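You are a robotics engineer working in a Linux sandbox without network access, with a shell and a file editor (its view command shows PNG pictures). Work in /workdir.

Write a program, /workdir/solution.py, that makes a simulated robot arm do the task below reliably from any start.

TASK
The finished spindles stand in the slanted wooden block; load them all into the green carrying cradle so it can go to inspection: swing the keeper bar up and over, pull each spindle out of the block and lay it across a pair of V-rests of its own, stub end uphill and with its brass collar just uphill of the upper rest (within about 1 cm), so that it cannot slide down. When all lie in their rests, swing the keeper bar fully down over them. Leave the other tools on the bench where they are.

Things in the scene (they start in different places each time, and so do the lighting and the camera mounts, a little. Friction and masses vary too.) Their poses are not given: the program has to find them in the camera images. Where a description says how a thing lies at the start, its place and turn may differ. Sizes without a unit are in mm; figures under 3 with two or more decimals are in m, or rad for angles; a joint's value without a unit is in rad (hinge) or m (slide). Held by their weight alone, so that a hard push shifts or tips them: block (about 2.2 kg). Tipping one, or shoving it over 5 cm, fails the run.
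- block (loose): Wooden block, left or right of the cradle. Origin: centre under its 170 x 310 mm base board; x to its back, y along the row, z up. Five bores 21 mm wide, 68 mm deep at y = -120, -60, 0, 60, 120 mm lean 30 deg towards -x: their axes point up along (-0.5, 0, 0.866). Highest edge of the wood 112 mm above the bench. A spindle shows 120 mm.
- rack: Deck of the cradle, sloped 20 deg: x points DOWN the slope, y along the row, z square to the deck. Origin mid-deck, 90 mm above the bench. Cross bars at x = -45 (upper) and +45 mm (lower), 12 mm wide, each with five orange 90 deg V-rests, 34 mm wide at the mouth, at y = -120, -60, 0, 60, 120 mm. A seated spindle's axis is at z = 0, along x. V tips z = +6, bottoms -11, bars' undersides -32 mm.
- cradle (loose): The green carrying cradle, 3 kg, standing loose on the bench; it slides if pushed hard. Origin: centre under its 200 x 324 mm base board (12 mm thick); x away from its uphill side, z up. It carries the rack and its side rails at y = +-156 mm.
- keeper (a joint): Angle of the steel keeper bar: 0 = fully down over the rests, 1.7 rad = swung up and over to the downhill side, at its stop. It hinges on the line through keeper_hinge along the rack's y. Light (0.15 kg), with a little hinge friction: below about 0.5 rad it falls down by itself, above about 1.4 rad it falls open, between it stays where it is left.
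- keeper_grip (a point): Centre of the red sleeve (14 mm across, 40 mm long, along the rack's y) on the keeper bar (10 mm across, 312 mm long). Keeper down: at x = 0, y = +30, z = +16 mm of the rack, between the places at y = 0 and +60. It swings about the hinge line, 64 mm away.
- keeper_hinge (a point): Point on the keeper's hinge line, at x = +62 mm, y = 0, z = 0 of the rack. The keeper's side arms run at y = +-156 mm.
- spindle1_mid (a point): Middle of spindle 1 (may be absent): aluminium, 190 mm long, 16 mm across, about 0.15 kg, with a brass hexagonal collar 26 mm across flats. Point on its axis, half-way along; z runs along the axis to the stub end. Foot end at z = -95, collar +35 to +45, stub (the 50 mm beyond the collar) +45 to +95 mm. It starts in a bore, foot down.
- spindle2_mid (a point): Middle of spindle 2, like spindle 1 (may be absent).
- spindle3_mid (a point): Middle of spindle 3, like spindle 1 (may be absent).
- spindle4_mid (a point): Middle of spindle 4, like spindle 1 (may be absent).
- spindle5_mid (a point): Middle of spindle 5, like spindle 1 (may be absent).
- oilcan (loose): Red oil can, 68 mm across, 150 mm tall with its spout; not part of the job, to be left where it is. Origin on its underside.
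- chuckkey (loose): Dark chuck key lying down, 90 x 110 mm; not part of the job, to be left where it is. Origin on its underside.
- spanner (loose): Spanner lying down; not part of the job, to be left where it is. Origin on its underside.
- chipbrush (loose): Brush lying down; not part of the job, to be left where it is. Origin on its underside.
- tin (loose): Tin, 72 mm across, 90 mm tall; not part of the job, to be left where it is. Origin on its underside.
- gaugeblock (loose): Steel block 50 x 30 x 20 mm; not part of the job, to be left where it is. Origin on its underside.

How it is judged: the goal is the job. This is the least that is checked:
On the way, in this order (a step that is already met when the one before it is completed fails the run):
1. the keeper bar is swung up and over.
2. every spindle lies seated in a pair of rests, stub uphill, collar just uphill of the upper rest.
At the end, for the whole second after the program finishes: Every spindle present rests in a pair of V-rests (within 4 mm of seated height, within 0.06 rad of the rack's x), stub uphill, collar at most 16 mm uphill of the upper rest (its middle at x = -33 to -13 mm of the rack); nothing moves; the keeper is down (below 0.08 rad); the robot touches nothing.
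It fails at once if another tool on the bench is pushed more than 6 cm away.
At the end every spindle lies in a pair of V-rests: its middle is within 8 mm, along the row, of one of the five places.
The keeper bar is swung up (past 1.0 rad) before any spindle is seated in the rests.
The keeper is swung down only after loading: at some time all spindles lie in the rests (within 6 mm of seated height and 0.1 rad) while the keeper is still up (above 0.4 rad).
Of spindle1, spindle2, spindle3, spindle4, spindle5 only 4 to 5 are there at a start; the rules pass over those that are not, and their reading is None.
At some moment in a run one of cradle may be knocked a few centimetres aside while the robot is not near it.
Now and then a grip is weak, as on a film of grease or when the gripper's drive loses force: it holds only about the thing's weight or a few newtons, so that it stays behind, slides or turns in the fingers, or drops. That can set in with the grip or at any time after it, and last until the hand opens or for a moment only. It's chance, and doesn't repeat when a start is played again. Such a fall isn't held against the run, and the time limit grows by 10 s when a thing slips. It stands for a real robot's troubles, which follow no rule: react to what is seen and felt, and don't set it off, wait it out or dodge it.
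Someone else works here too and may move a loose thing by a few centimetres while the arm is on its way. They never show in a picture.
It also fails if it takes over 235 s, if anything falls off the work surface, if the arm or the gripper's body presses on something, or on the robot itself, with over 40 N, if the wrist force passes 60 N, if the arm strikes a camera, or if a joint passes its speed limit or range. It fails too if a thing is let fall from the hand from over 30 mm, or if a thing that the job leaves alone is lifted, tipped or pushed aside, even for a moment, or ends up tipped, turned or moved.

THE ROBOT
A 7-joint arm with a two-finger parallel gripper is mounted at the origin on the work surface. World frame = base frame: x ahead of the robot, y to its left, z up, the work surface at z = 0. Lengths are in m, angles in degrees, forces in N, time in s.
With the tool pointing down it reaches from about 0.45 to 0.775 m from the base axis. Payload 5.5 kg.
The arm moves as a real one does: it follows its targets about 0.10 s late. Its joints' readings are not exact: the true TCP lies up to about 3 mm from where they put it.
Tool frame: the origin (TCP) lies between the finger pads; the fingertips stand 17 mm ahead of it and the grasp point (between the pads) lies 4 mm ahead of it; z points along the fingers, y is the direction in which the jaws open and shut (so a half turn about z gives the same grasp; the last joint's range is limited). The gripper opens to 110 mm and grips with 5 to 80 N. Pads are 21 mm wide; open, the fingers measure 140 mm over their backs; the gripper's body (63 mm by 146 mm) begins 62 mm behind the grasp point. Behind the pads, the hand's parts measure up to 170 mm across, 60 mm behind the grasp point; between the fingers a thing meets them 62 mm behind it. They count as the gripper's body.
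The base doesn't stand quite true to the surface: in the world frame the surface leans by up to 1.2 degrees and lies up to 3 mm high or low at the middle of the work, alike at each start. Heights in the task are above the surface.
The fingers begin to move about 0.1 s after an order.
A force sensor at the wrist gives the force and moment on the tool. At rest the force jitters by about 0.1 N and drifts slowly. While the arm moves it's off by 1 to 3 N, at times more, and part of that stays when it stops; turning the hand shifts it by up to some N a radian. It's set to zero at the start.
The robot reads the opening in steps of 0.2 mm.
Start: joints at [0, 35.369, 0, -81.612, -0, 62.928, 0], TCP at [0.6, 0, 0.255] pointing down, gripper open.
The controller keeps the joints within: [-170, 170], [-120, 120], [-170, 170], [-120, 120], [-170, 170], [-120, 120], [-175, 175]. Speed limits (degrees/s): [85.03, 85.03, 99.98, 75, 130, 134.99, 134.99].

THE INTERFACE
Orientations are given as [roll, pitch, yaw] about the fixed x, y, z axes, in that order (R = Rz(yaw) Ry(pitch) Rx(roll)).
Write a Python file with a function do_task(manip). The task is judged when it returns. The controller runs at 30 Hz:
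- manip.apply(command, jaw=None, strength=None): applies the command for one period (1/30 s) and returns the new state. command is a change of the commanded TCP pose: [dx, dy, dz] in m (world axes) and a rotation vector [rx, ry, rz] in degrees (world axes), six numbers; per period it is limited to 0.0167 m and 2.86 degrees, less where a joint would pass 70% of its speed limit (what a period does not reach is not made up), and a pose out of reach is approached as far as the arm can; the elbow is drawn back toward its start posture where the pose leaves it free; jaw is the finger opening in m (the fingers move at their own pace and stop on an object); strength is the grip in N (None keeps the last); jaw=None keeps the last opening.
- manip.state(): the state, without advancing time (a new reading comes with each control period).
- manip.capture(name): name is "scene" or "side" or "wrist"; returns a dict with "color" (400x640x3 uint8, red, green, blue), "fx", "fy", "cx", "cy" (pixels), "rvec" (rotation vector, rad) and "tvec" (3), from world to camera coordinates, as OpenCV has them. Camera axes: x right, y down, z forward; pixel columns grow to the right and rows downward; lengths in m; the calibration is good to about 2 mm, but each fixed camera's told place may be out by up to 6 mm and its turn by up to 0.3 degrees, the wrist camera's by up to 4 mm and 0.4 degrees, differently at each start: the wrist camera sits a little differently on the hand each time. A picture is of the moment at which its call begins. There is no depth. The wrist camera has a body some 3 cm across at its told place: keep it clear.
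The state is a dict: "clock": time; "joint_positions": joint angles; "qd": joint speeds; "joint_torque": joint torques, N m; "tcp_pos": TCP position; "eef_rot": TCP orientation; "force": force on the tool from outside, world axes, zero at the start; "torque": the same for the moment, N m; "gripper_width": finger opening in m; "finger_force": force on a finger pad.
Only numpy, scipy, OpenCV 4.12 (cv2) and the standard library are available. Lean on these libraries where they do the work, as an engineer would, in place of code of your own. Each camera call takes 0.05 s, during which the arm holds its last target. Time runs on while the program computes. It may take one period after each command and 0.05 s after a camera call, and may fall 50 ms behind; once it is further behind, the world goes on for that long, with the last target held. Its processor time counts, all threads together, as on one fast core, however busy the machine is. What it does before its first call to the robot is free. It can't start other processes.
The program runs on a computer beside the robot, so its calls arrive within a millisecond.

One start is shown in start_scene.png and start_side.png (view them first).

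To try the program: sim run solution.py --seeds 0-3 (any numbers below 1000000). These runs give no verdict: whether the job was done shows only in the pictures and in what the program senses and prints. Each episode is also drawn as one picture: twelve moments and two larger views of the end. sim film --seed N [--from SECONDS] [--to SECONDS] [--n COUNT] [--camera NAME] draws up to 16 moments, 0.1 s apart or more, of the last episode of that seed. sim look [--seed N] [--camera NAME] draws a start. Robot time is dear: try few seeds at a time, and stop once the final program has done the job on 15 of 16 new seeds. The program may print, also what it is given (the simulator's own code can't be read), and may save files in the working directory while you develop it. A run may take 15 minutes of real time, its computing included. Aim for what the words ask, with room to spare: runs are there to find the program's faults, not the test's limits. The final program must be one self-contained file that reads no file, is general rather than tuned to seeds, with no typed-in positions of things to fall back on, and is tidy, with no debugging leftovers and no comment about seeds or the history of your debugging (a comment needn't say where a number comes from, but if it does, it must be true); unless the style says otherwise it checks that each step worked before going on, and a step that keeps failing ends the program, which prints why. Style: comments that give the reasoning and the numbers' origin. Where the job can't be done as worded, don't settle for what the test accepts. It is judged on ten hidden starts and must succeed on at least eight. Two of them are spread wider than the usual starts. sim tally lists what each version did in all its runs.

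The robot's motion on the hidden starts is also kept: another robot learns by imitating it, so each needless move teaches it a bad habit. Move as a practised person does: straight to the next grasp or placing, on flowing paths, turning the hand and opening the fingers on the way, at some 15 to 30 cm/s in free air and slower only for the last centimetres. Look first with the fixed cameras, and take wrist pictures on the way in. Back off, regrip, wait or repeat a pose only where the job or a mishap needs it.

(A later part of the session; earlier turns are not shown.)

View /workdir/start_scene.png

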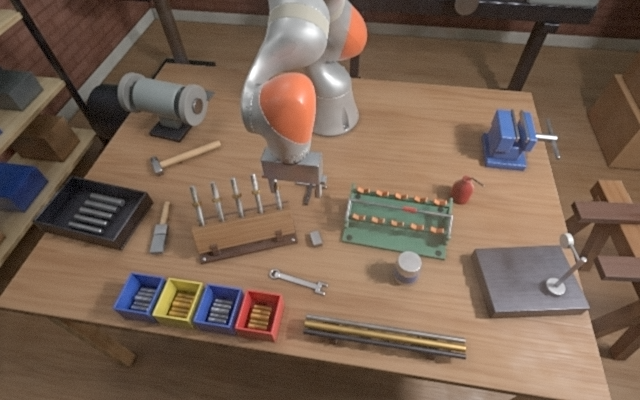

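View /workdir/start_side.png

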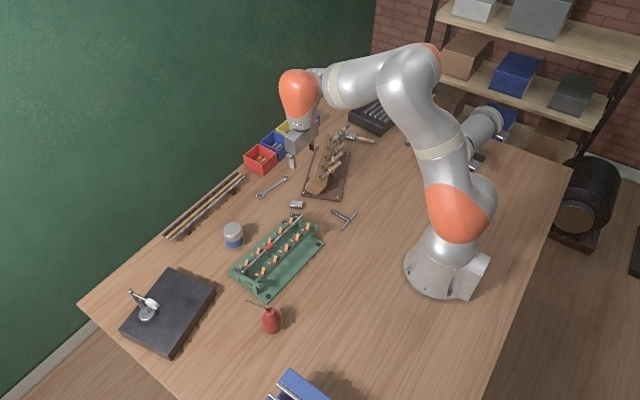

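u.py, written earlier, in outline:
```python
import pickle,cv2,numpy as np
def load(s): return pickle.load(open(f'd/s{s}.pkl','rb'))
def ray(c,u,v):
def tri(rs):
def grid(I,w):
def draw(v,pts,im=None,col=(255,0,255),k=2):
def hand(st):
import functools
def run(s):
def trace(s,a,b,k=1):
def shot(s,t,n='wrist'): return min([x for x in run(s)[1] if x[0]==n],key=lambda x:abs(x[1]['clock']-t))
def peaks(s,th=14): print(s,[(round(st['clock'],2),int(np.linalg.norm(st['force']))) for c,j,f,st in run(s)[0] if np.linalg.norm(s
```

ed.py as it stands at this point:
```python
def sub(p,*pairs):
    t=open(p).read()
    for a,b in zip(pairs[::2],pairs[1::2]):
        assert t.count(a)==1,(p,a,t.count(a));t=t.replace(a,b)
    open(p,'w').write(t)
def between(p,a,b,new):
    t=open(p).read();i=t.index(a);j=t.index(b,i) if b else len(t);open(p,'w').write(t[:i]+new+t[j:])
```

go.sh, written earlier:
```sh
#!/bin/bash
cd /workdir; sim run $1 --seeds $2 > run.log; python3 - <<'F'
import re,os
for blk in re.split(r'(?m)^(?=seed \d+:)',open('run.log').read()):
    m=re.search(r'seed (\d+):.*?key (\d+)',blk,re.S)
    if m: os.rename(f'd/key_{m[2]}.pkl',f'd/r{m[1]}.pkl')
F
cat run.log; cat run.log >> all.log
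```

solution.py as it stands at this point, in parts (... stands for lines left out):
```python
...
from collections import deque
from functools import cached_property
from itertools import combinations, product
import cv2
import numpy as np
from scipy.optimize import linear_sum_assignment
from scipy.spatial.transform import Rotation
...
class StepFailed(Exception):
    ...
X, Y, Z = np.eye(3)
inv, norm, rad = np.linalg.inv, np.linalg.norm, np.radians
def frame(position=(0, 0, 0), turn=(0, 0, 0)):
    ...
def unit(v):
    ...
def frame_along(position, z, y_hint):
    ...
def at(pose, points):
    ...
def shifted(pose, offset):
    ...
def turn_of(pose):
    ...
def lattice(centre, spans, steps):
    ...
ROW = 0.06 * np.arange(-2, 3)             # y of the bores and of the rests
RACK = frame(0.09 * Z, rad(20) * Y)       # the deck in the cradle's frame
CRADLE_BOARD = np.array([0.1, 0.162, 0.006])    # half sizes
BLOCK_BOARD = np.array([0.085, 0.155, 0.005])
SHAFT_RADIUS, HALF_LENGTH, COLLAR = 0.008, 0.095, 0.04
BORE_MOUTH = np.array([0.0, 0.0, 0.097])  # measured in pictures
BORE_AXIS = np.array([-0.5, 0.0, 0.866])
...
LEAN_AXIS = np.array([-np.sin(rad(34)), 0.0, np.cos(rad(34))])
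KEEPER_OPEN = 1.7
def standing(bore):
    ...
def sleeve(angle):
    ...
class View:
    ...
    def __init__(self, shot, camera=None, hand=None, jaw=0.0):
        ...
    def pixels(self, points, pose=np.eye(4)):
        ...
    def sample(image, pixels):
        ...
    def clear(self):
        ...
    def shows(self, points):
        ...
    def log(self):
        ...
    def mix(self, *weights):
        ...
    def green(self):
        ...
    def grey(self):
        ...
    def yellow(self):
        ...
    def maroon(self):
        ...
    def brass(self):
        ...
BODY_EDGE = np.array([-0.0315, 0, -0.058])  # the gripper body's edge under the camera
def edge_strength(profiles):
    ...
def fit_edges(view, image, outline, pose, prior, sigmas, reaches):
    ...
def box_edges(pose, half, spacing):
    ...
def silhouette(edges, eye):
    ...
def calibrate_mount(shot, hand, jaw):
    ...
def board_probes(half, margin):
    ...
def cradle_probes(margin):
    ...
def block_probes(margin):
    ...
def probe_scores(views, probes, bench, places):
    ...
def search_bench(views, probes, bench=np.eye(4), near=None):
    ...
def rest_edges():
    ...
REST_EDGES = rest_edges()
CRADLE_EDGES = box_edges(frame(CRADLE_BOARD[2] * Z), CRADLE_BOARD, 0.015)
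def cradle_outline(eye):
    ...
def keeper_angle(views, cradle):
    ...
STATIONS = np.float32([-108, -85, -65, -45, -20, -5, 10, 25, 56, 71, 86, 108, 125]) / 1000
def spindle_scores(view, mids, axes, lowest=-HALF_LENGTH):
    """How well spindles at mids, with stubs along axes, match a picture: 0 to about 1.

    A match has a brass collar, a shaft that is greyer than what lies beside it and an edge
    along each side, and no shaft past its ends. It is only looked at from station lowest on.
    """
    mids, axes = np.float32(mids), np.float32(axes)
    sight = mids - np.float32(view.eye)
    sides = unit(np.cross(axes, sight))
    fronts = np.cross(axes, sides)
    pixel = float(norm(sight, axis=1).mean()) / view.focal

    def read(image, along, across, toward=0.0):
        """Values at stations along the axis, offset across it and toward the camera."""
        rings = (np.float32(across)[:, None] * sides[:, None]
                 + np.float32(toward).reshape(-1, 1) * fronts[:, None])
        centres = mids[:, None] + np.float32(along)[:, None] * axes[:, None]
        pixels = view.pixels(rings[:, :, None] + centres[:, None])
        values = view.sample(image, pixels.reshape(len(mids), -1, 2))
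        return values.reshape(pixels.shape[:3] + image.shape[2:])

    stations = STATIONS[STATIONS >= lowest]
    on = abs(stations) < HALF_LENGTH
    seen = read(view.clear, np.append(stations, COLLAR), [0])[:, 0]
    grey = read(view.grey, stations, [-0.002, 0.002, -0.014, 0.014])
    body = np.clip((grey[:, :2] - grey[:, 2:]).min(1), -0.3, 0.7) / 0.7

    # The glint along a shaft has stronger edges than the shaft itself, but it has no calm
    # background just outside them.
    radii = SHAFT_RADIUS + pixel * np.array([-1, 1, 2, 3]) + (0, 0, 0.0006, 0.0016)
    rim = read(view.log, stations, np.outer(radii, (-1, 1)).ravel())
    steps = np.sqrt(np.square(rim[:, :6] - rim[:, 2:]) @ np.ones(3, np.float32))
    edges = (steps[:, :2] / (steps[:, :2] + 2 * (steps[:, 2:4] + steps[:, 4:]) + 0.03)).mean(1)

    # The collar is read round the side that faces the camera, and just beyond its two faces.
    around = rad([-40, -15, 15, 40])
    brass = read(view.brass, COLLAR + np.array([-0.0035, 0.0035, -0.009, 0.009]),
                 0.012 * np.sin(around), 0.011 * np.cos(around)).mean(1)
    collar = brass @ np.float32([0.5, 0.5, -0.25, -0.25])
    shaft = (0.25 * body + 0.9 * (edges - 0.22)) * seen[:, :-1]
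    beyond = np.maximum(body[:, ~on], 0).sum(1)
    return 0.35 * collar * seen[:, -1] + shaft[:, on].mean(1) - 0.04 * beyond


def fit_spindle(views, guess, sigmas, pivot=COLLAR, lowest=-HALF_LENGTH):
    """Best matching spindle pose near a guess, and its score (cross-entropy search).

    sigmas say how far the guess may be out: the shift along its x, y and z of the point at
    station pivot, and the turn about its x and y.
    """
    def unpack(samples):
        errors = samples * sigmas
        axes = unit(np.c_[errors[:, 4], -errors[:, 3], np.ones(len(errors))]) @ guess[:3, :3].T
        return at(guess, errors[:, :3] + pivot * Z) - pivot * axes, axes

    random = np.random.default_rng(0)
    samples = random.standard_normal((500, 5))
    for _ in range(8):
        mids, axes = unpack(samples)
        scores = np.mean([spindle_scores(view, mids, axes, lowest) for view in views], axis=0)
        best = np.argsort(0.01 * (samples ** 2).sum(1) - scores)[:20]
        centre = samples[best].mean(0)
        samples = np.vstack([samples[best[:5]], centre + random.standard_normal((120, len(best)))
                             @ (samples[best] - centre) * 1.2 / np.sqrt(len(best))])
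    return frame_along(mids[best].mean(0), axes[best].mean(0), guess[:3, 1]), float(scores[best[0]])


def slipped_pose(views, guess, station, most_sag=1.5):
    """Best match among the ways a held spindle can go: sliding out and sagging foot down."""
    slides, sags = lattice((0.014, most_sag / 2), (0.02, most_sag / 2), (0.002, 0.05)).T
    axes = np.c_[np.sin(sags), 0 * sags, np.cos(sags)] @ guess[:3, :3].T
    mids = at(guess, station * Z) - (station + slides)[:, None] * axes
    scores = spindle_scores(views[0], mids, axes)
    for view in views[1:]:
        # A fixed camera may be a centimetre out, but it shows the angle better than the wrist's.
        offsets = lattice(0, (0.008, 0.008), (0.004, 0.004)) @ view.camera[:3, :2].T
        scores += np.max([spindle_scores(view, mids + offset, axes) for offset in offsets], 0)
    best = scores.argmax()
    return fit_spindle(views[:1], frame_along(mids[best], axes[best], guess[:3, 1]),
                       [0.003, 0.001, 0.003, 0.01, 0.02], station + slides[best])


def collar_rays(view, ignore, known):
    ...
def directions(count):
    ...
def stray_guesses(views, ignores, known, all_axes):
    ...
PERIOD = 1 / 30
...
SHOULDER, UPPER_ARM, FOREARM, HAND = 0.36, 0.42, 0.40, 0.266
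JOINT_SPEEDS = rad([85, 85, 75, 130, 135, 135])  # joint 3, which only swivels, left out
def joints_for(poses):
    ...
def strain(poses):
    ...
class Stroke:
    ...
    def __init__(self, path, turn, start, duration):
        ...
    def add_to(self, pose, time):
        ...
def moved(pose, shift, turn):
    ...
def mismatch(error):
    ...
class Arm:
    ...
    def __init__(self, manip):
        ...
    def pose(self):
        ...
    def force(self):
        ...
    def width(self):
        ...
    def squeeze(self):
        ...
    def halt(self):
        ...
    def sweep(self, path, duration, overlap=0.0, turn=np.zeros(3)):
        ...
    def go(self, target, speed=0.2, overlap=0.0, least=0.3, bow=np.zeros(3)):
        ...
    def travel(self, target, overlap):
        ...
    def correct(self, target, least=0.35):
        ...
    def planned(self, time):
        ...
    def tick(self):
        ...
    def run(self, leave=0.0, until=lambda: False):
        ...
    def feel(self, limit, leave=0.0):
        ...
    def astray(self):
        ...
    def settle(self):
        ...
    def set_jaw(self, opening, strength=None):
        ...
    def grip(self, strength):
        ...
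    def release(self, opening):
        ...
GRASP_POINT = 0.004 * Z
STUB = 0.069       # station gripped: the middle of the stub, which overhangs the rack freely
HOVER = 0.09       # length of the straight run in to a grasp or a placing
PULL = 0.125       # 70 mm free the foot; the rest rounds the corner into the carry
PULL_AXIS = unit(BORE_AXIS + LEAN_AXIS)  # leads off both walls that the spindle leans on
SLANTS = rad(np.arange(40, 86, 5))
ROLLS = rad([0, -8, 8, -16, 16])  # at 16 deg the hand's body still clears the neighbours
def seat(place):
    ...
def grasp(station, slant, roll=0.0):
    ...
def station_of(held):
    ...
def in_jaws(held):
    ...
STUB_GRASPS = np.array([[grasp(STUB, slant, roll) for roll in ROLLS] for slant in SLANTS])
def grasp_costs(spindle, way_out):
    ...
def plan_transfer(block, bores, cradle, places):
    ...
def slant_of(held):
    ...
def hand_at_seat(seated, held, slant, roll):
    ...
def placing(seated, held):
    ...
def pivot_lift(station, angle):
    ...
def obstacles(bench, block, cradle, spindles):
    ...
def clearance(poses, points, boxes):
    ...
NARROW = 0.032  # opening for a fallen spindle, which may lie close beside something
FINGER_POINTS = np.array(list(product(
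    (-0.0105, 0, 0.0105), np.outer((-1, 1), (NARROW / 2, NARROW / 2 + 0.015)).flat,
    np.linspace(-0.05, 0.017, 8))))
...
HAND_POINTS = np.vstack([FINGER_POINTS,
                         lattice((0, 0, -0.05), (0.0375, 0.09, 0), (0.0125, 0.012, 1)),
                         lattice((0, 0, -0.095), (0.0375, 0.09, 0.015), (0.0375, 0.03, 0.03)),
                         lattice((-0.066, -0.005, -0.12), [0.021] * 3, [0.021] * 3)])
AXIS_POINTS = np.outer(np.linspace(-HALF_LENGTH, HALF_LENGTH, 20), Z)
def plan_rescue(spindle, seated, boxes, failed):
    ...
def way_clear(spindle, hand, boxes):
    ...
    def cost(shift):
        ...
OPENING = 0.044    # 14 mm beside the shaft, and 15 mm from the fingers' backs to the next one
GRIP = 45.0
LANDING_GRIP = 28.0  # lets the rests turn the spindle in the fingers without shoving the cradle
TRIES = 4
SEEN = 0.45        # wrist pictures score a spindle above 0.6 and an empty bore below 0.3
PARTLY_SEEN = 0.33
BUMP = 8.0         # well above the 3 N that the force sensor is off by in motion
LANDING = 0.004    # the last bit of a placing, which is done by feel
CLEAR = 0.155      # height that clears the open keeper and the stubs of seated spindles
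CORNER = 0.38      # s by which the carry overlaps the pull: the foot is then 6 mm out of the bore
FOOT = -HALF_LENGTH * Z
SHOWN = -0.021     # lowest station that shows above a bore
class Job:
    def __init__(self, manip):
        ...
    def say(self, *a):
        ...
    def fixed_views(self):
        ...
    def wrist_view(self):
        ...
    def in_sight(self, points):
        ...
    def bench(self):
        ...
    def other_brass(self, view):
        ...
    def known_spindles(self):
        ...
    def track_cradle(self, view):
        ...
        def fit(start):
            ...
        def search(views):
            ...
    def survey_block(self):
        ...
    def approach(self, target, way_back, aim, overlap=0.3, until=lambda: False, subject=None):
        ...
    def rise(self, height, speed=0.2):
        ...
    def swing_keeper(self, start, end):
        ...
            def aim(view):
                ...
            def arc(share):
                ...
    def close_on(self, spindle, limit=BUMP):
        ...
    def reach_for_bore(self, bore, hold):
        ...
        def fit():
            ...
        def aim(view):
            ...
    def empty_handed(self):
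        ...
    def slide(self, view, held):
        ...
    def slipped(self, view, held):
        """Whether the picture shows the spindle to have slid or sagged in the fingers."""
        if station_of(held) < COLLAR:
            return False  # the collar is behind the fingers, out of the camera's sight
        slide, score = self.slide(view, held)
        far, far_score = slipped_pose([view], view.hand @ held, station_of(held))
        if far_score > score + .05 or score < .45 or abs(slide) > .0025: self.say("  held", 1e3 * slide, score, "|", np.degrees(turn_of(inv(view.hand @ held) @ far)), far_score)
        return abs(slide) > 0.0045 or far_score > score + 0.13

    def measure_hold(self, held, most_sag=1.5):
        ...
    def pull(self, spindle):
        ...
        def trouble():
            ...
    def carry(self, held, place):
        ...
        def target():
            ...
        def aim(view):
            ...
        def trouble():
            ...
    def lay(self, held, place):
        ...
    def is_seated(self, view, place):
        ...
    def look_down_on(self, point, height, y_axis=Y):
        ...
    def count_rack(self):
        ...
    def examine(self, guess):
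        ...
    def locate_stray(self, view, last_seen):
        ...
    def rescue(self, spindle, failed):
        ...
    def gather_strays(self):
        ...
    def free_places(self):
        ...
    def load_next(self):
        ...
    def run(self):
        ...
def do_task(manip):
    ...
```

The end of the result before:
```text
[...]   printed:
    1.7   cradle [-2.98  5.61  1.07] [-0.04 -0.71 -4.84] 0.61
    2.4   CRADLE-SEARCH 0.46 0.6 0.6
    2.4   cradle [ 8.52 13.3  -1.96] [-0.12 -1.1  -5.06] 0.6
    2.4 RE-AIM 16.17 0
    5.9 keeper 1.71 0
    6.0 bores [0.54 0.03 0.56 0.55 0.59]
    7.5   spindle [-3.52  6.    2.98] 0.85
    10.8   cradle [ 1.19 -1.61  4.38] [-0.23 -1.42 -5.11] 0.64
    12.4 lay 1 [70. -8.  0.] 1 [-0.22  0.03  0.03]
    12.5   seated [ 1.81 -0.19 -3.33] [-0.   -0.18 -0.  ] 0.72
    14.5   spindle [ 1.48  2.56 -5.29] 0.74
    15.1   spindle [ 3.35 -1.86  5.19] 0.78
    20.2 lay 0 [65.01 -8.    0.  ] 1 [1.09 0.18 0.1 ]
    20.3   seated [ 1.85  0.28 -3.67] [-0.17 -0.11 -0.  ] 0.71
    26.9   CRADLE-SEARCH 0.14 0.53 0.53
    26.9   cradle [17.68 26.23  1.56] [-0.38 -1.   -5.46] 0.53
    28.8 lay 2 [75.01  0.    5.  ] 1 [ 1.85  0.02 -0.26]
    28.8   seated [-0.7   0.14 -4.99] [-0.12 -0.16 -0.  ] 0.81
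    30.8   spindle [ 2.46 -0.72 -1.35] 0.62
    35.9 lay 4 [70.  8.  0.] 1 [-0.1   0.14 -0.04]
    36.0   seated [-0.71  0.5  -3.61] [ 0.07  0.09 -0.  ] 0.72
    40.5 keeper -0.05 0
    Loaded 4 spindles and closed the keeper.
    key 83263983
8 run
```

```bash
cd /workdir; cat > t8.py <<'E'
from u import *
import time,types
src=open('solution.py').read()
from solution import *
D=[]
for s in range(1,9):
  log,sh=run(s);M=calibrate_mount(sh[2][2],hand(sh[2][1]),.1106)
  B,_=search_bench([View(sh[i][2]) for i in(0,1)],block_probes,frame((0,0,-.007),rad(-.9)*Y))
  W=[(st,View(c,hand(st)@M,hand(st),st['gripper_width'])) for n,st,c in sh if n=='wrist']
  grips=[log[i+7][3] for i in range(1,len(log)) if log[i][1]==0 and log[i-1][1]>.03]
  for k,g in enumerate(grips):
    H=hand(g);b=np.argmin([norm(at(B@standing(b),STUB*Z)-H[:3,3]) for b in range(5)]);G=B@standing(b);G=shifted(G,at(H,GRASP_POINT)-at(G,STUB*Z))
    pre=[v for st,v in W if st['clock']<g['clock'] and st['gripper_width']>.03][-2:]
    V=[v for st,v in W if g['clock']<st['clock']<(grips[k+1]['clock'] if k+1<len(grips) else 1e3) and st['gripper_width']<.0153]
    if len(V)>2:D.append((G,H,pre,V))
old='''    around = rad([-40, -15, 15, 40])
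    brass = read(view.brass, COLLAR + np.array([-0.0035, 0.0035, -0.009, 0.009]),
                 0.012 * np.sin(around), 0.011 * np.cos(around)).mean(1)'''
assert old in src
for ar,i,o,r in (([15,40],3.5,9,11),([15,40],4.5,7,11),([30,70],4,7,11),([50,80],4,7,11),([50,80],3.5,8,12),([30,70],4.5,7.5,12),([40,75],4.5,7,12)):
    m=types.ModuleType('m');exec(src.replace(old,f'''    around = rad([-{ar[0]},{ar[0]},-{ar[1]},{ar[1]}])
    brass = read(view.brass, COLLAR + np.array([-{i},{i},-{o},{o}])/1e3,0.0115 * np.sin(around), {r}/1e3 * np.cos(around)).mean(1)'''),m.__dict__)
    a=[];b=[];c=[];sc=[]
    for G,H,pre,V in D:
        S,q=m.fit_spindle(pre,G,[.005,.006,.006,.02,.01],lowest=SHOWN);held=in_jaws(inv(H)@S);sc.append(q)
        z=[m.Job.slide(None,v,held) for v in V];a.append(z[0][0]*1e3);b+=[(x[0]-z[0][0])*1e3 for x in z[1:]]
        c+=[m.slipped_pose([v],v.hand@held,station_of(held))[1]-x[1] for v,x in zip(V[1:],z[1:])]
    f=lambda a:'%.1f±%.1f max %.1f'%(np.mean(a),np.std(a),abs(np.array(a)).max())
    print(ar,i,o,r,f(a),'|',f(b),np.sort(c)[-3:].round(2),round(min(sc),2))
import cProfile
def f():
    for G,H,pre,V in D: fit_spindle(pre,G,[.005,.006,.006,.02,.01],lowest=SHOWN)
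t=time.process_time();f();print((time.process_time()-t)/len(D))
cProfile.run('f()',sort='tottime')
E
OMP_NUM_THREADS=1 python3 t8.py | head -24
```

```text
[15, 40] 3.5 9 11 -0.4±1.6 max 3.4 | -0.5±1.2 max 3.6 [0.08 0.11 0.12] 0.68
[15, 40] 4.5 7 11 -0.1±0.7 max 1.9 | -0.2±0.6 max 3.0 [0.05 0.06 0.1 ] 0.63
[30, 70] 4 7 11 0.1±0.8 max 2.1 | -0.2±0.9 max 2.6 [0.05 0.1  0.1 ] 0.63
[50, 80] 4 7 11 0.0±1.0 max 2.3 | -0.2±0.7 max 2.1 [0.06 0.1  0.13] 0.63
[50, 80] 3.5 8 12 -0.1±1.2 max 2.8 | -0.2±1.0 max 3.2 [0.08 0.08 0.13] 0.68
[30, 70] 4.5 7.5 12 -0.1±0.7 max 2.1 | -0.2±0.6 max 2.2 [0.06 0.06 0.12] 0.65
[40, 75] 4.5 7 12 0.0±0.7 max 1.9 | -0.3±0.7 max 2.8 [0.06 0.07 0.08] 0.64
0.013335650857142918
         205454 function calls in 0.533 seconds

   Ordered by: internal time

   ncalls  tottime  percall  cumtime  percall filename:lineno(function)
     2240    0.200    0.000    0.325    0.000 solution.py:376(read)
     2240    0.081    0.000    0.081    0.000 {remap}
      560    0.061    0.000    0.484    0.001 solution.py:364(spindle_scores)
     2240    0.029    0.000    0.029    0.000 {perspectiveTransform}
     5740    0.028    0.000    0.028    0.000 {method 'reduce' of 'numpy.ufunc' objects}
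       35    0.017    0.000    0.533    0.015 solution.py:408(fit_spindle)
     1190    0.013    0.000    0.042    0.000 numeric.py:1556(cross)
     2870    0.010    0.000    0.032    0.000 _methods.py:117(_mean)
     7140    0.010    0.000    0.016    0.000 numeric.py:1420(normalize_axis_tuple)
     3570    0.007    0.000    0.027    0.000 numeric.py:1482(moveaxis)
     4620    0.005    0.000    0.005    0.000 {method 'astype' of 'numpy.ndarray' objects}
```

```bash
cd /workdir; python3 - <<'E'
from ed import *
D='src/d_spindle.py';J='src/g_job.py'
between(D,'    fronts = np.cross','def fit_spindle','''    basis = np.stack([mids, axes, sides, np.cross(axes, sides)]).reshape(4, -1)
    pixel = float(norm(sight, axis=1).mean()) / view.focal

    def read(image, along, across, toward=0.0):
        """Values [offset, station, spindle]; offsets go across the axis and toward the camera."""
        weights = np.ones((len(across), len(along), 4), np.float32)
        weights[..., 1] = along
        weights[..., 2], weights[..., 3] = np.reshape(across, (-1, 1)), np.reshape(toward, (-1, 1))
        points = (weights.reshape(-1, 4) @ basis).reshape(-1, len(mids), 3)
        values = view.sample(image, view.pixels(points))
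        return values.reshape(weights.shape[:2] + values.shape[1:])

    stations = STATIONS[STATIONS >= lowest]
    on = abs(stations) < HALF_LENGTH
    seen = read(view.clear, np.append(stations[on], COLLAR), [0])[0]
    grey = read(view.grey, stations, [-0.002, 0.002, -0.014, 0.014])
    body = np.clip((grey[:2] - grey[2:]).min(0), -0.3, 0.7) / 0.7

    # The glint along a shaft has stronger edges than the shaft itself, but it has no calm
    # background just outside them.
    radii = SHAFT_RADIUS + pixel * np.array([-1, 1, 2, 3]) + (0, 0, 0.0006, 0.0016)
    rim = read(view.log, stations[on], np.outer(radii, (-1, 1)).ravel())
    steps = np.sqrt(np.square(rim[:6] - rim[2:]) @ np.ones(3, np.float32))
    edges = (steps[:2] / (steps[:2] + 2 * (steps[2:4] + steps[4:]) + 0.03)).mean(0)
    shaft = (0.25 * body[on] + 0.9 * (edges - 0.22)) * seen[:-1]  # plain texture gives about 0.22

    # The collar is read round the side that faces the camera, just within and just past its faces.
    around = rad([-75, -40, 40, 75])
    brass = read(view.brass, COLLAR + np.array([-0.0045, 0.0045, -0.007, 0.007]),
                 0.0115 * np.sin(around), 0.012 * np.cos(around)).mean(0)
    collar = np.float32([0.5, 0.5, -0.25, -0.25]) @ brass * seen[-1]
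    return 0.4 * collar + shaft.mean(0) - 0.04 * np.maximum(body[~on], 0).sum(0)


def loose_scores(view, mids, axes):
    """spindle_scores for a fixed camera, whose picture may be a centimetre out."""
    offsets = lattice(0, (0.009, 0.009), (0.003, 0.003)) @ view.camera[:3, :2].T
    scores = spindle_scores(view, (mids + offsets[:, None]).reshape(-1, 3),
                            np.tile(axes, (len(offsets), 1)))
    return scores.reshape(len(offsets), -1).max(0)


''')
between(D,'    for view in views[1:]:','    return fit_spindle(views[:1]','''    # The wrist picture gives the slide that goes with each sag; the others tell sags apart better.
    picks = [np.where(sags == sag, scores, -1).argmax() for sag in np.unique(sags)]
    votes = scores[picks] + sum(loose_scores(view, mids[picks], axes[picks]) for view in views[1:])
    best = picks[votes.argmax()]
''')
sub(J,'''        return abs(slide) > 0.0045 or far_score > score + 0.13
''','''        if abs(slide) > 0.0045 or far_score > score + 0.2:
            return True
        if far_score < score + 0.08:
            return False
        # Glare can make a shaft look as if it had sagged, so a doubt goes to the side camera.
        poses = self.arm.pose @ np.array([held, inv(view.hand) @ far])
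        level, sagged = loose_scores(View(self.manip.capture("side")), poses[:, :3, 3], poses[:, :3, 2])
        self.say("  doubt", level, sagged)
        return sagged + far_score > level + score + 0.15
''')
E
echo '{"salt":0,"grips":[1,3],"when":[42,85],"dur":[3,8],"jaw":[0.0159,0.0163]}' > inj.json
cat src/*.py > solution.py; ./go.sh inj.py 1,3,8,9 | grep -v -e ' bore ' -e drawn, -e 'seated.* 0\.[012][0-9]*$'
```

```text
seed 1: ran (52.66 s, 0.72 s of it while the program computed)
  peaks (forces smoothed over 0.04 s; joint_speed as a share of its limit): {'wrist_N': 6.38, 'joint_speed': 0.63}; upsets: ['cradle knocked at 33.3 s']
  printed:
    4.6 keeper 1.71 0
    4.7 bores [0.79 0.83 0.83 0.8  0.81]
    6.3   spindle [-5.82 -4.17 -0.99] 0.7
    INJECT 9.0 (52, 4, 0.016020548145551892)
    The spindle slipped on the way.
    9.0 slip 5.0 15.77 [ 0.22  0.67 -1.61]
    9.4   MEASURED 75.41 40.8 60.99 0.66 45.0
    12.8 lay 0 [45.8  0.   5. ] 1 [ 2.35 -0.02 -0.18]
    12.8   seated [-2.04 -0.04  2.04] [ 0.02 -0.12  0.  ] 0.55
    17.0   slide 0.22 0.4
    20.2 lay 3 [70.01 -8.    0.  ] 1 [-1.72  0.04 -0.02]
    20.3   seated [-0.63 -0.06 -3.44] [-0.03 -0.06 -0.  ] 0.51
    INJECT 24.7 (51, 4, 0.015993468884973033)
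    The spindle slipped on the way.
    24.8 slip 5.0 15.77 [ 1.28  1.29 -2.32]
    25.2   MEASURED 73.78 46.12 62.86 0.67 45.0
    28.7 lay 1 [46.12 -8.    0.  ] 1 [0.02 0.08 0.  ]
    28.8   seated [-0.03 -0.2  -3.75] [-0.11 -0.17 -0.  ] 0.57
    35.7   held -0.34 0.34 | [ 0.01 22.53 -0.  ] 0.43
    35.7   doubt 0.62 0.1
    35.8   CRADLE-SEARCH 0.08 0.44 0.44
    35.8   cradle [-16.41 -22.37   0.8 ] [-0.36 -0.49  7.87] 0.44
    36.4   held -0.26 0.46 | [ 0.12 16.62 -0.02] 0.51
    37.5 lay 2 [65.01 -8.    0.  ] 1 [-2.08  0.13 -0.02]
    37.6   seated [-0.66 -0.06 -0.93] [-0.05 -0.03 -0.  ] 0.47
    46.0 lay 4 [ 75. -16.   0.] 0 [-3.61  0.03  0.02]
    46.1   seated [-1.79  0.01 -3.76] [ 0.23 -0.04  0.  ] 0.58
    50.5 keeper -0.01 0
    Loaded 5 spindles and closed the keeper.
    key 82343923
seed 3: ran (77.93 s, 1.62 s of it while the program computed)
  peaks (forces smoothed over 0.04 s; joint_speed as a share of its limit): {'wrist_N': 15.91, 'joint_speed': 0.59}; upsets: ['cradle was moved 25 mm at 1.2 s', 'cradle knocked at 32.6 s']
  printed:
    2.0   CRADLE-SEARCH 0.43 0.56 0.56
    2.0   cradle [-13.39  24.26   0.27] [ 0.12 -0.83 11.68] 0.56
    4.9 keeper 1.71 0
    5.0 bores [ 0.63  0.6  -0.01  0.57  0.54]
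    INJECT 9.3 (45, 5, 0.015995697512495577)
    The spindle slipped on the way.
    9.3 slip 5.0 15.77 [-0.75 -1.86 -1.91]
    9.7   MEASURED 92.2 29.43 76.8 0.52 45.0
    The spindle slipped on the way.
    9.8 slip 18.16 14.89 [ 0.21 -0.17 -3.2 ]
    10.2   MEASURED 91.31 25.45 80.74 0.55 44.99
    12.1   held 6.07 0.5 | [ 0.31  1.76 -0.  ] 0.55
    The spindle slipped on the way.
    12.1 slip 45.0 13.58 [-0.43  4.94 -2.78]
    12.5   MEASURED 95.9 19.57 49.24 0.62 44.99
    13.6   held -2.65 0.61 | [ 0.89  0.25 -0.  ] 0.61
    15.7 lay 4 [44.57  0.   25.  ] 0 [-3.34  0.08 -0.07]
    15.7   seated [ 1.11  0.1  -6.49] [ 0.07  0.15 -0.  ] 0.34
    A spindle has not reached its rests; looking for it.
    17.3 SIGHTED [588.73 474.77  79.75] [-0.95 -0.09  0.31]
    19.8   closer [581.11 478.49  61.43] [-0.83 -0.17  0.54] 0.68
    19.9   rescue 69.0 75.0 11.93 [34.2  66.02 51.07 20.73 73.92 21.31]
    24.6   held 1.83 0.41 | [ 0.28 25.51 -0.06] 0.54
    24.7   doubt 0.12 0.2
    The spindle slipped on the way.
    24.7 slip 44.99 15.33 [-2.92  0.35 -2.98]
    25.0   MEASURED 66.59 52.98 50.28 0.57 44.99
    27.1 lay 4 [52.98  0.    0.  ] 1 [ 2.38 -0.05  0.21]
    28.5   seated [ 0.57 -1.23 -3.53] [-0.01 -0.06 -0.  ] 0.89
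    The spindle slipped on the way.
    32.6 slip 12.87 15.77 [ 0.71 -1.65 -0.77]
    33.0   MEASURED 69.6 47.12 59.99 0.68 45.0
    INJECT 33.3 (60, 6, 0.0161017306059605)
    The spindle slipped on the way.
    33.3 slip 5.0 15.77 [ 0.04 -1.05 -1.86]
    33.7   MEASURED 101.47 36.39 70.43 0.66 0.0
    A spindle has not reached its rests; looking for it.
    35.8   CRADLE-SEARCH 0.09 0.5 0.5
    35.8   cradle [-34.6   -3.86  -1.32] [-0.32 -0.49 11.26] 0.5
    35.8   seated [ 0.83 -0.8  -3.51] [ 0.03 -0.03  0.  ] 0.85
    35.9 SIGHTED [ 895.17 -282.06   16.16] [-0.99  0.1  -0.05]
    40.6   closer [ 895.93 -279.39   15.23] [-0.99  0.11 -0.04] 0.17
    42.8 SIGHTED [405.24 -66.33   8.26] [-0.86 -0.48  0.17]
    45.3   closer [406.2  -65.42  14.27] [-0.9  -0.42 -0.06] 0.78
    45.4   rescue -31.04 105.0 4.55 [ -3.58  47.29 106.87  -9.12  36.14 -20.66]
    52.6 lay 0 [105.   0.   0.] 1 [-0.97 -0.15 -0.01]
    54.3   seated [ 0.46 -0.11 -3.96] [ 0.04 -0.04  0.  ] 0.85
    54.3   seated [ 0.95 -1.17 -3.9 ] [ 0.04 -0.15  0.  ] 0.85
    62.5 lay 2 [60.01  0.    0.  ] 1 [-1.91  0.02 -0.07]
    62.5   seated [ 0.73  0.01 -3.82] [ 0.12 -0.13  0.  ] 0.69
    71.0 lay 1 [65.01  0.    0.  ] 1 [-0.74  0.04 -0.08]
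    71.0   seated [ 1.84 -0.02 -4.12] [ 0.03  0.07 -0.  ] 0.7
    75.5 keeper -0.04 0
    Loaded 4 spindles and closed the keeper.
    key 80059585
seed 8: ran (54.98 s, 0.97 s of it while the program computed)
  peaks (forces smoothed over 0.04 s; joint_speed as a share of its limit): {'wrist_N': 6.8, 'joint_speed': 0.6}; upsets: ['cradle was moved 16 mm at 1.9 s', 'cradle knocked at 22.9 s']
  printed:
    1.8   cradle [-3.17  5.67  2.29] [ 0.05 -0.19 -4.76] 0.49
    2.4   CRADLE-SEARCH 0.29 0.55 0.55
    2.4   cradle [ 8.75 13.24 -3.08] [-0.07 -1.01 -5.03] 0.55
    2.4 RE-AIM 16.41 0
    5.9 keeper 1.71 0
    6.0 bores [ 0.51 -0.02  0.53  0.53  0.53]
    7.6   spindle [-2.58  5.62  1.84] 0.76
    10.9   cradle [ 1.26 -1.61  3.55] [-0.39 -1.09 -5.05] 0.55
    INJECT 11.1 (76, 7, 0.015945618750248775)
    The spindle slipped on the way.
    11.1 slip 5.0 15.77 [-0.39 -0.58 -0.71]
    11.5   MEASURED 75.18 33.23 56.42 0.56 45.0
    14.7 lay 1 [68.23  0.   35.  ] 1 [ 1.95  0.06 -0.28]
    14.7   seated [ 0.44  0.6  -3.97] [ 0.15  0.07 -0.  ] 0.78
    22.4 lay 0 [65.01 -8.    0.  ] 1 [ 2.14 -0.12  0.16]
    22.5   seated [ 2.22 -0.17 -4.13] [ 0.06 -0.04  0.  ] 0.69
    INJECT 28.7 (79, 6, 0.016137764564391557)
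    The spindle slipped on the way.
    28.7 slip 5.0 15.77 [-0.4 -0.7 -1. ]
    29.1   MEASURED 90.85 32.28 67.95 0.54 0.0
    A spindle has not reached its rests; looking for it.
    29.9   CRADLE-SEARCH 0.09 0.49 0.49
    29.9   cradle [18.61 25.37  5.33] [-0.48 -1.16 -5.42] 0.49
    29.9   seated [ 0.52  0.73 -3.53] [-0.06  0.01  0.  ] 0.77
    29.9   seated [ 0.98  0.02 -3.78] [-0.   -0.12 -0.  ] 0.91
    30.0 SIGHTED [388.48 -29.21   8.56] [-0.98 -0.07  0.19]
    32.4   closer [388.91 -26.88  11.34] [-1.    0.02 -0.09] 0.8
    32.5   rescue -31.81 105.0 -1.94 [ -3.47  45.98 109.78  -0.74  33.93  -1.81]
    39.5 lay 3 [105.   0.   0.] 1 [-3.5   0.08 -0.01]
    41.1   cradle [ 2.37 -1.83  3.4 ] [-0.53 -1.18 -5.45] 0.52
    41.1   seated [ 0.62  0.84 -3.97] [-0.03 -0.03 -0.  ] 0.86
    41.1   seated [ 0.36  0.15 -4.32] [ 0.08 -0.15  0.  ] 0.97
    41.1   seated [-0.42 -0.36 -4.44] [ 0.08  0.02 -0.  ] 0.93
    48.3 lay 4 [70.  0.  0.] 1 [-1.28  0.04 -0.01]
    48.4   seated [-1.47  0.32 -4.33] [ 0.23  0.11 -0.  ] 0.82
    49.9   cradle [ 0.21 -0.1  -1.72] [-0.15 -1.11 -5.57] 0.39
    52.8 keeper -0.04 0
    Loaded 4 spindles and closed the keeper.
    key 83263983
seed 9: ran (58.13 s, 0.83 s of it while the program computed)
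  peaks (forces smoothed over 0.04 s; joint_speed as a share of its limit): {'wrist_N': 8.22, 'joint_speed': 0.62}; upsets: ['cradle was moved 22 mm at 1.6 s', 'cradle knocked at 38.5 s']
  printed:
    1.5   cradle [ 0.38 -8.65  2.3 ] [-0.1  -0.57 16.35] 0.53
    2.2   CRADLE-SEARCH 0.03 0.6 0.6
    2.2   cradle [-18.88  -9.87   0.15] [-0.18 -0.88 16.5 ] 0.6
    2.2 RE-AIM 22.14 0
    5.7 keeper 1.72 0
    5.8 bores [0.55 0.53 0.54 0.54 0.57]
    7.2   BLOCK-SEARCH [  6.23 -15.06   1.89] 0.75
    INJECT 10.7 (76, 6, 0.01595531354576669)
    The spindle slipped on the way.
    10.8 slip 5.0 15.77 [-0.41 -0.61 -1.18]
    11.1   MEASURED 77.06 9.28 76.78 0.28 45.0
    11.8   held 0.45 0.4 | [-0.29  0.61  0.  ] 0.46
    11.8   cradle [ 2.68 -1.76  2.85] [-0.47 -0.48 16.64] 0.54
    12.3   held 5.72 0.41 | [-0.41 -0.36 -0.  ] 0.39
    The spindle slipped on the way.
    12.3 slip 45.0 14.89 [ 0.06 -0.67 -5.56]
    12.7   MEASURED 93.85 8.37 55.26 0.36 45.0
    13.3   held -0.25 0.41 | [-0.16 -1.03 -0.  ] 0.43
    13.8   held 0.19 0.39 | [-0.13 -0.32 -0.  ] 0.4
    15.9 lay 0 [43.37  0.   35.  ] 1 [ 1.87 -0.12 -0.08]
    15.9   seated [ 2.03 -0.42 -3.78] [ 0.08 -0.36  0.  ] 0.59
    18.4   spindle [-1.29  1.77 -4.65] 0.73
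    19.0   spindle [ 2.52 -1.69  4.55] 0.74
    21.7   held -0.19 0.41 | [-0.63 19.28  0.11] 0.52
    21.8   doubt 0.17 0.19
    22.3   held -0.29 0.35 | [-0.01 -0.43 -0.  ] 0.36
    23.3 lay 4 [65.01 -8.    0.  ] 1 [1.63 0.1  0.14]
    23.3   seated [ 1.26  0.18 -1.41] [ 0.03  0.   -0.  ] 0.42
    A spindle has not reached its rests; looking for it.
    24.6   seated [ 0.29 -0.4  -3.21] [-0.19 -0.05 -0.  ] 0.76
    24.6   seated [ 0.09 -0.91 -4.13] [ 0.03 -0.16  0.  ] 0.69
    INJECT 30.2 (72, 3, 0.016040124447524548)
    The spindle slipped on the way.
    30.2 slip 5.0 15.77 [ 0.86 -0.42 -1.05]
    30.6   MEASURED 74.12 37.33 53.1 0.62 45.0
    33.2 lay 3 [ 47.33 -16.    10.  ] 1 [ 1.88 -0.28 -0.12]
    33.2   seated [ 1.22 -0.43 -3.97] [-0.06 -0.47 -0.  ] 0.54
    35.7   spindle [ 2.31 -0.66  4.82] 0.77
    40.3   CRADLE-SEARCH 0.03 0.49 0.49
    40.3   cradle [-20.1  -21.67   0.61] [-0.43 -0.66 16.74] 0.49
    41.7 lay 2 [55.01  0.    0.  ] 1 [1.62 0.1  0.13]
    41.8   seated [0.42 0.01 0.02] [-0.17  0.05  0.  ] 0.55
    44.7   spindle [ 0.46 -0.12  4.05] 0.56
    49.9   held -0.56 0.39 | [ 0.22  1.25 -0.  ] 0.38
    49.9   cradle [-0.13 -1.18  0.03] [-0.59 -0.54 16.57] 0.37
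    50.4   cradle [-0.44  0.13 -1.69] [-0.78 -0.65 16.49] 0.38
    51.4 lay 1 [50.01  0.    0.  ] 1 [ 2.41 -0.05  0.21]
    51.4   seated [ 1.28 -0.15  1.29] [ 0.09 -0.04  0.  ] 0.6
    55.9 keeper -0.04 0
    Loaded 5 spindles and closed the keeper.
    key 77915667
4 run
```

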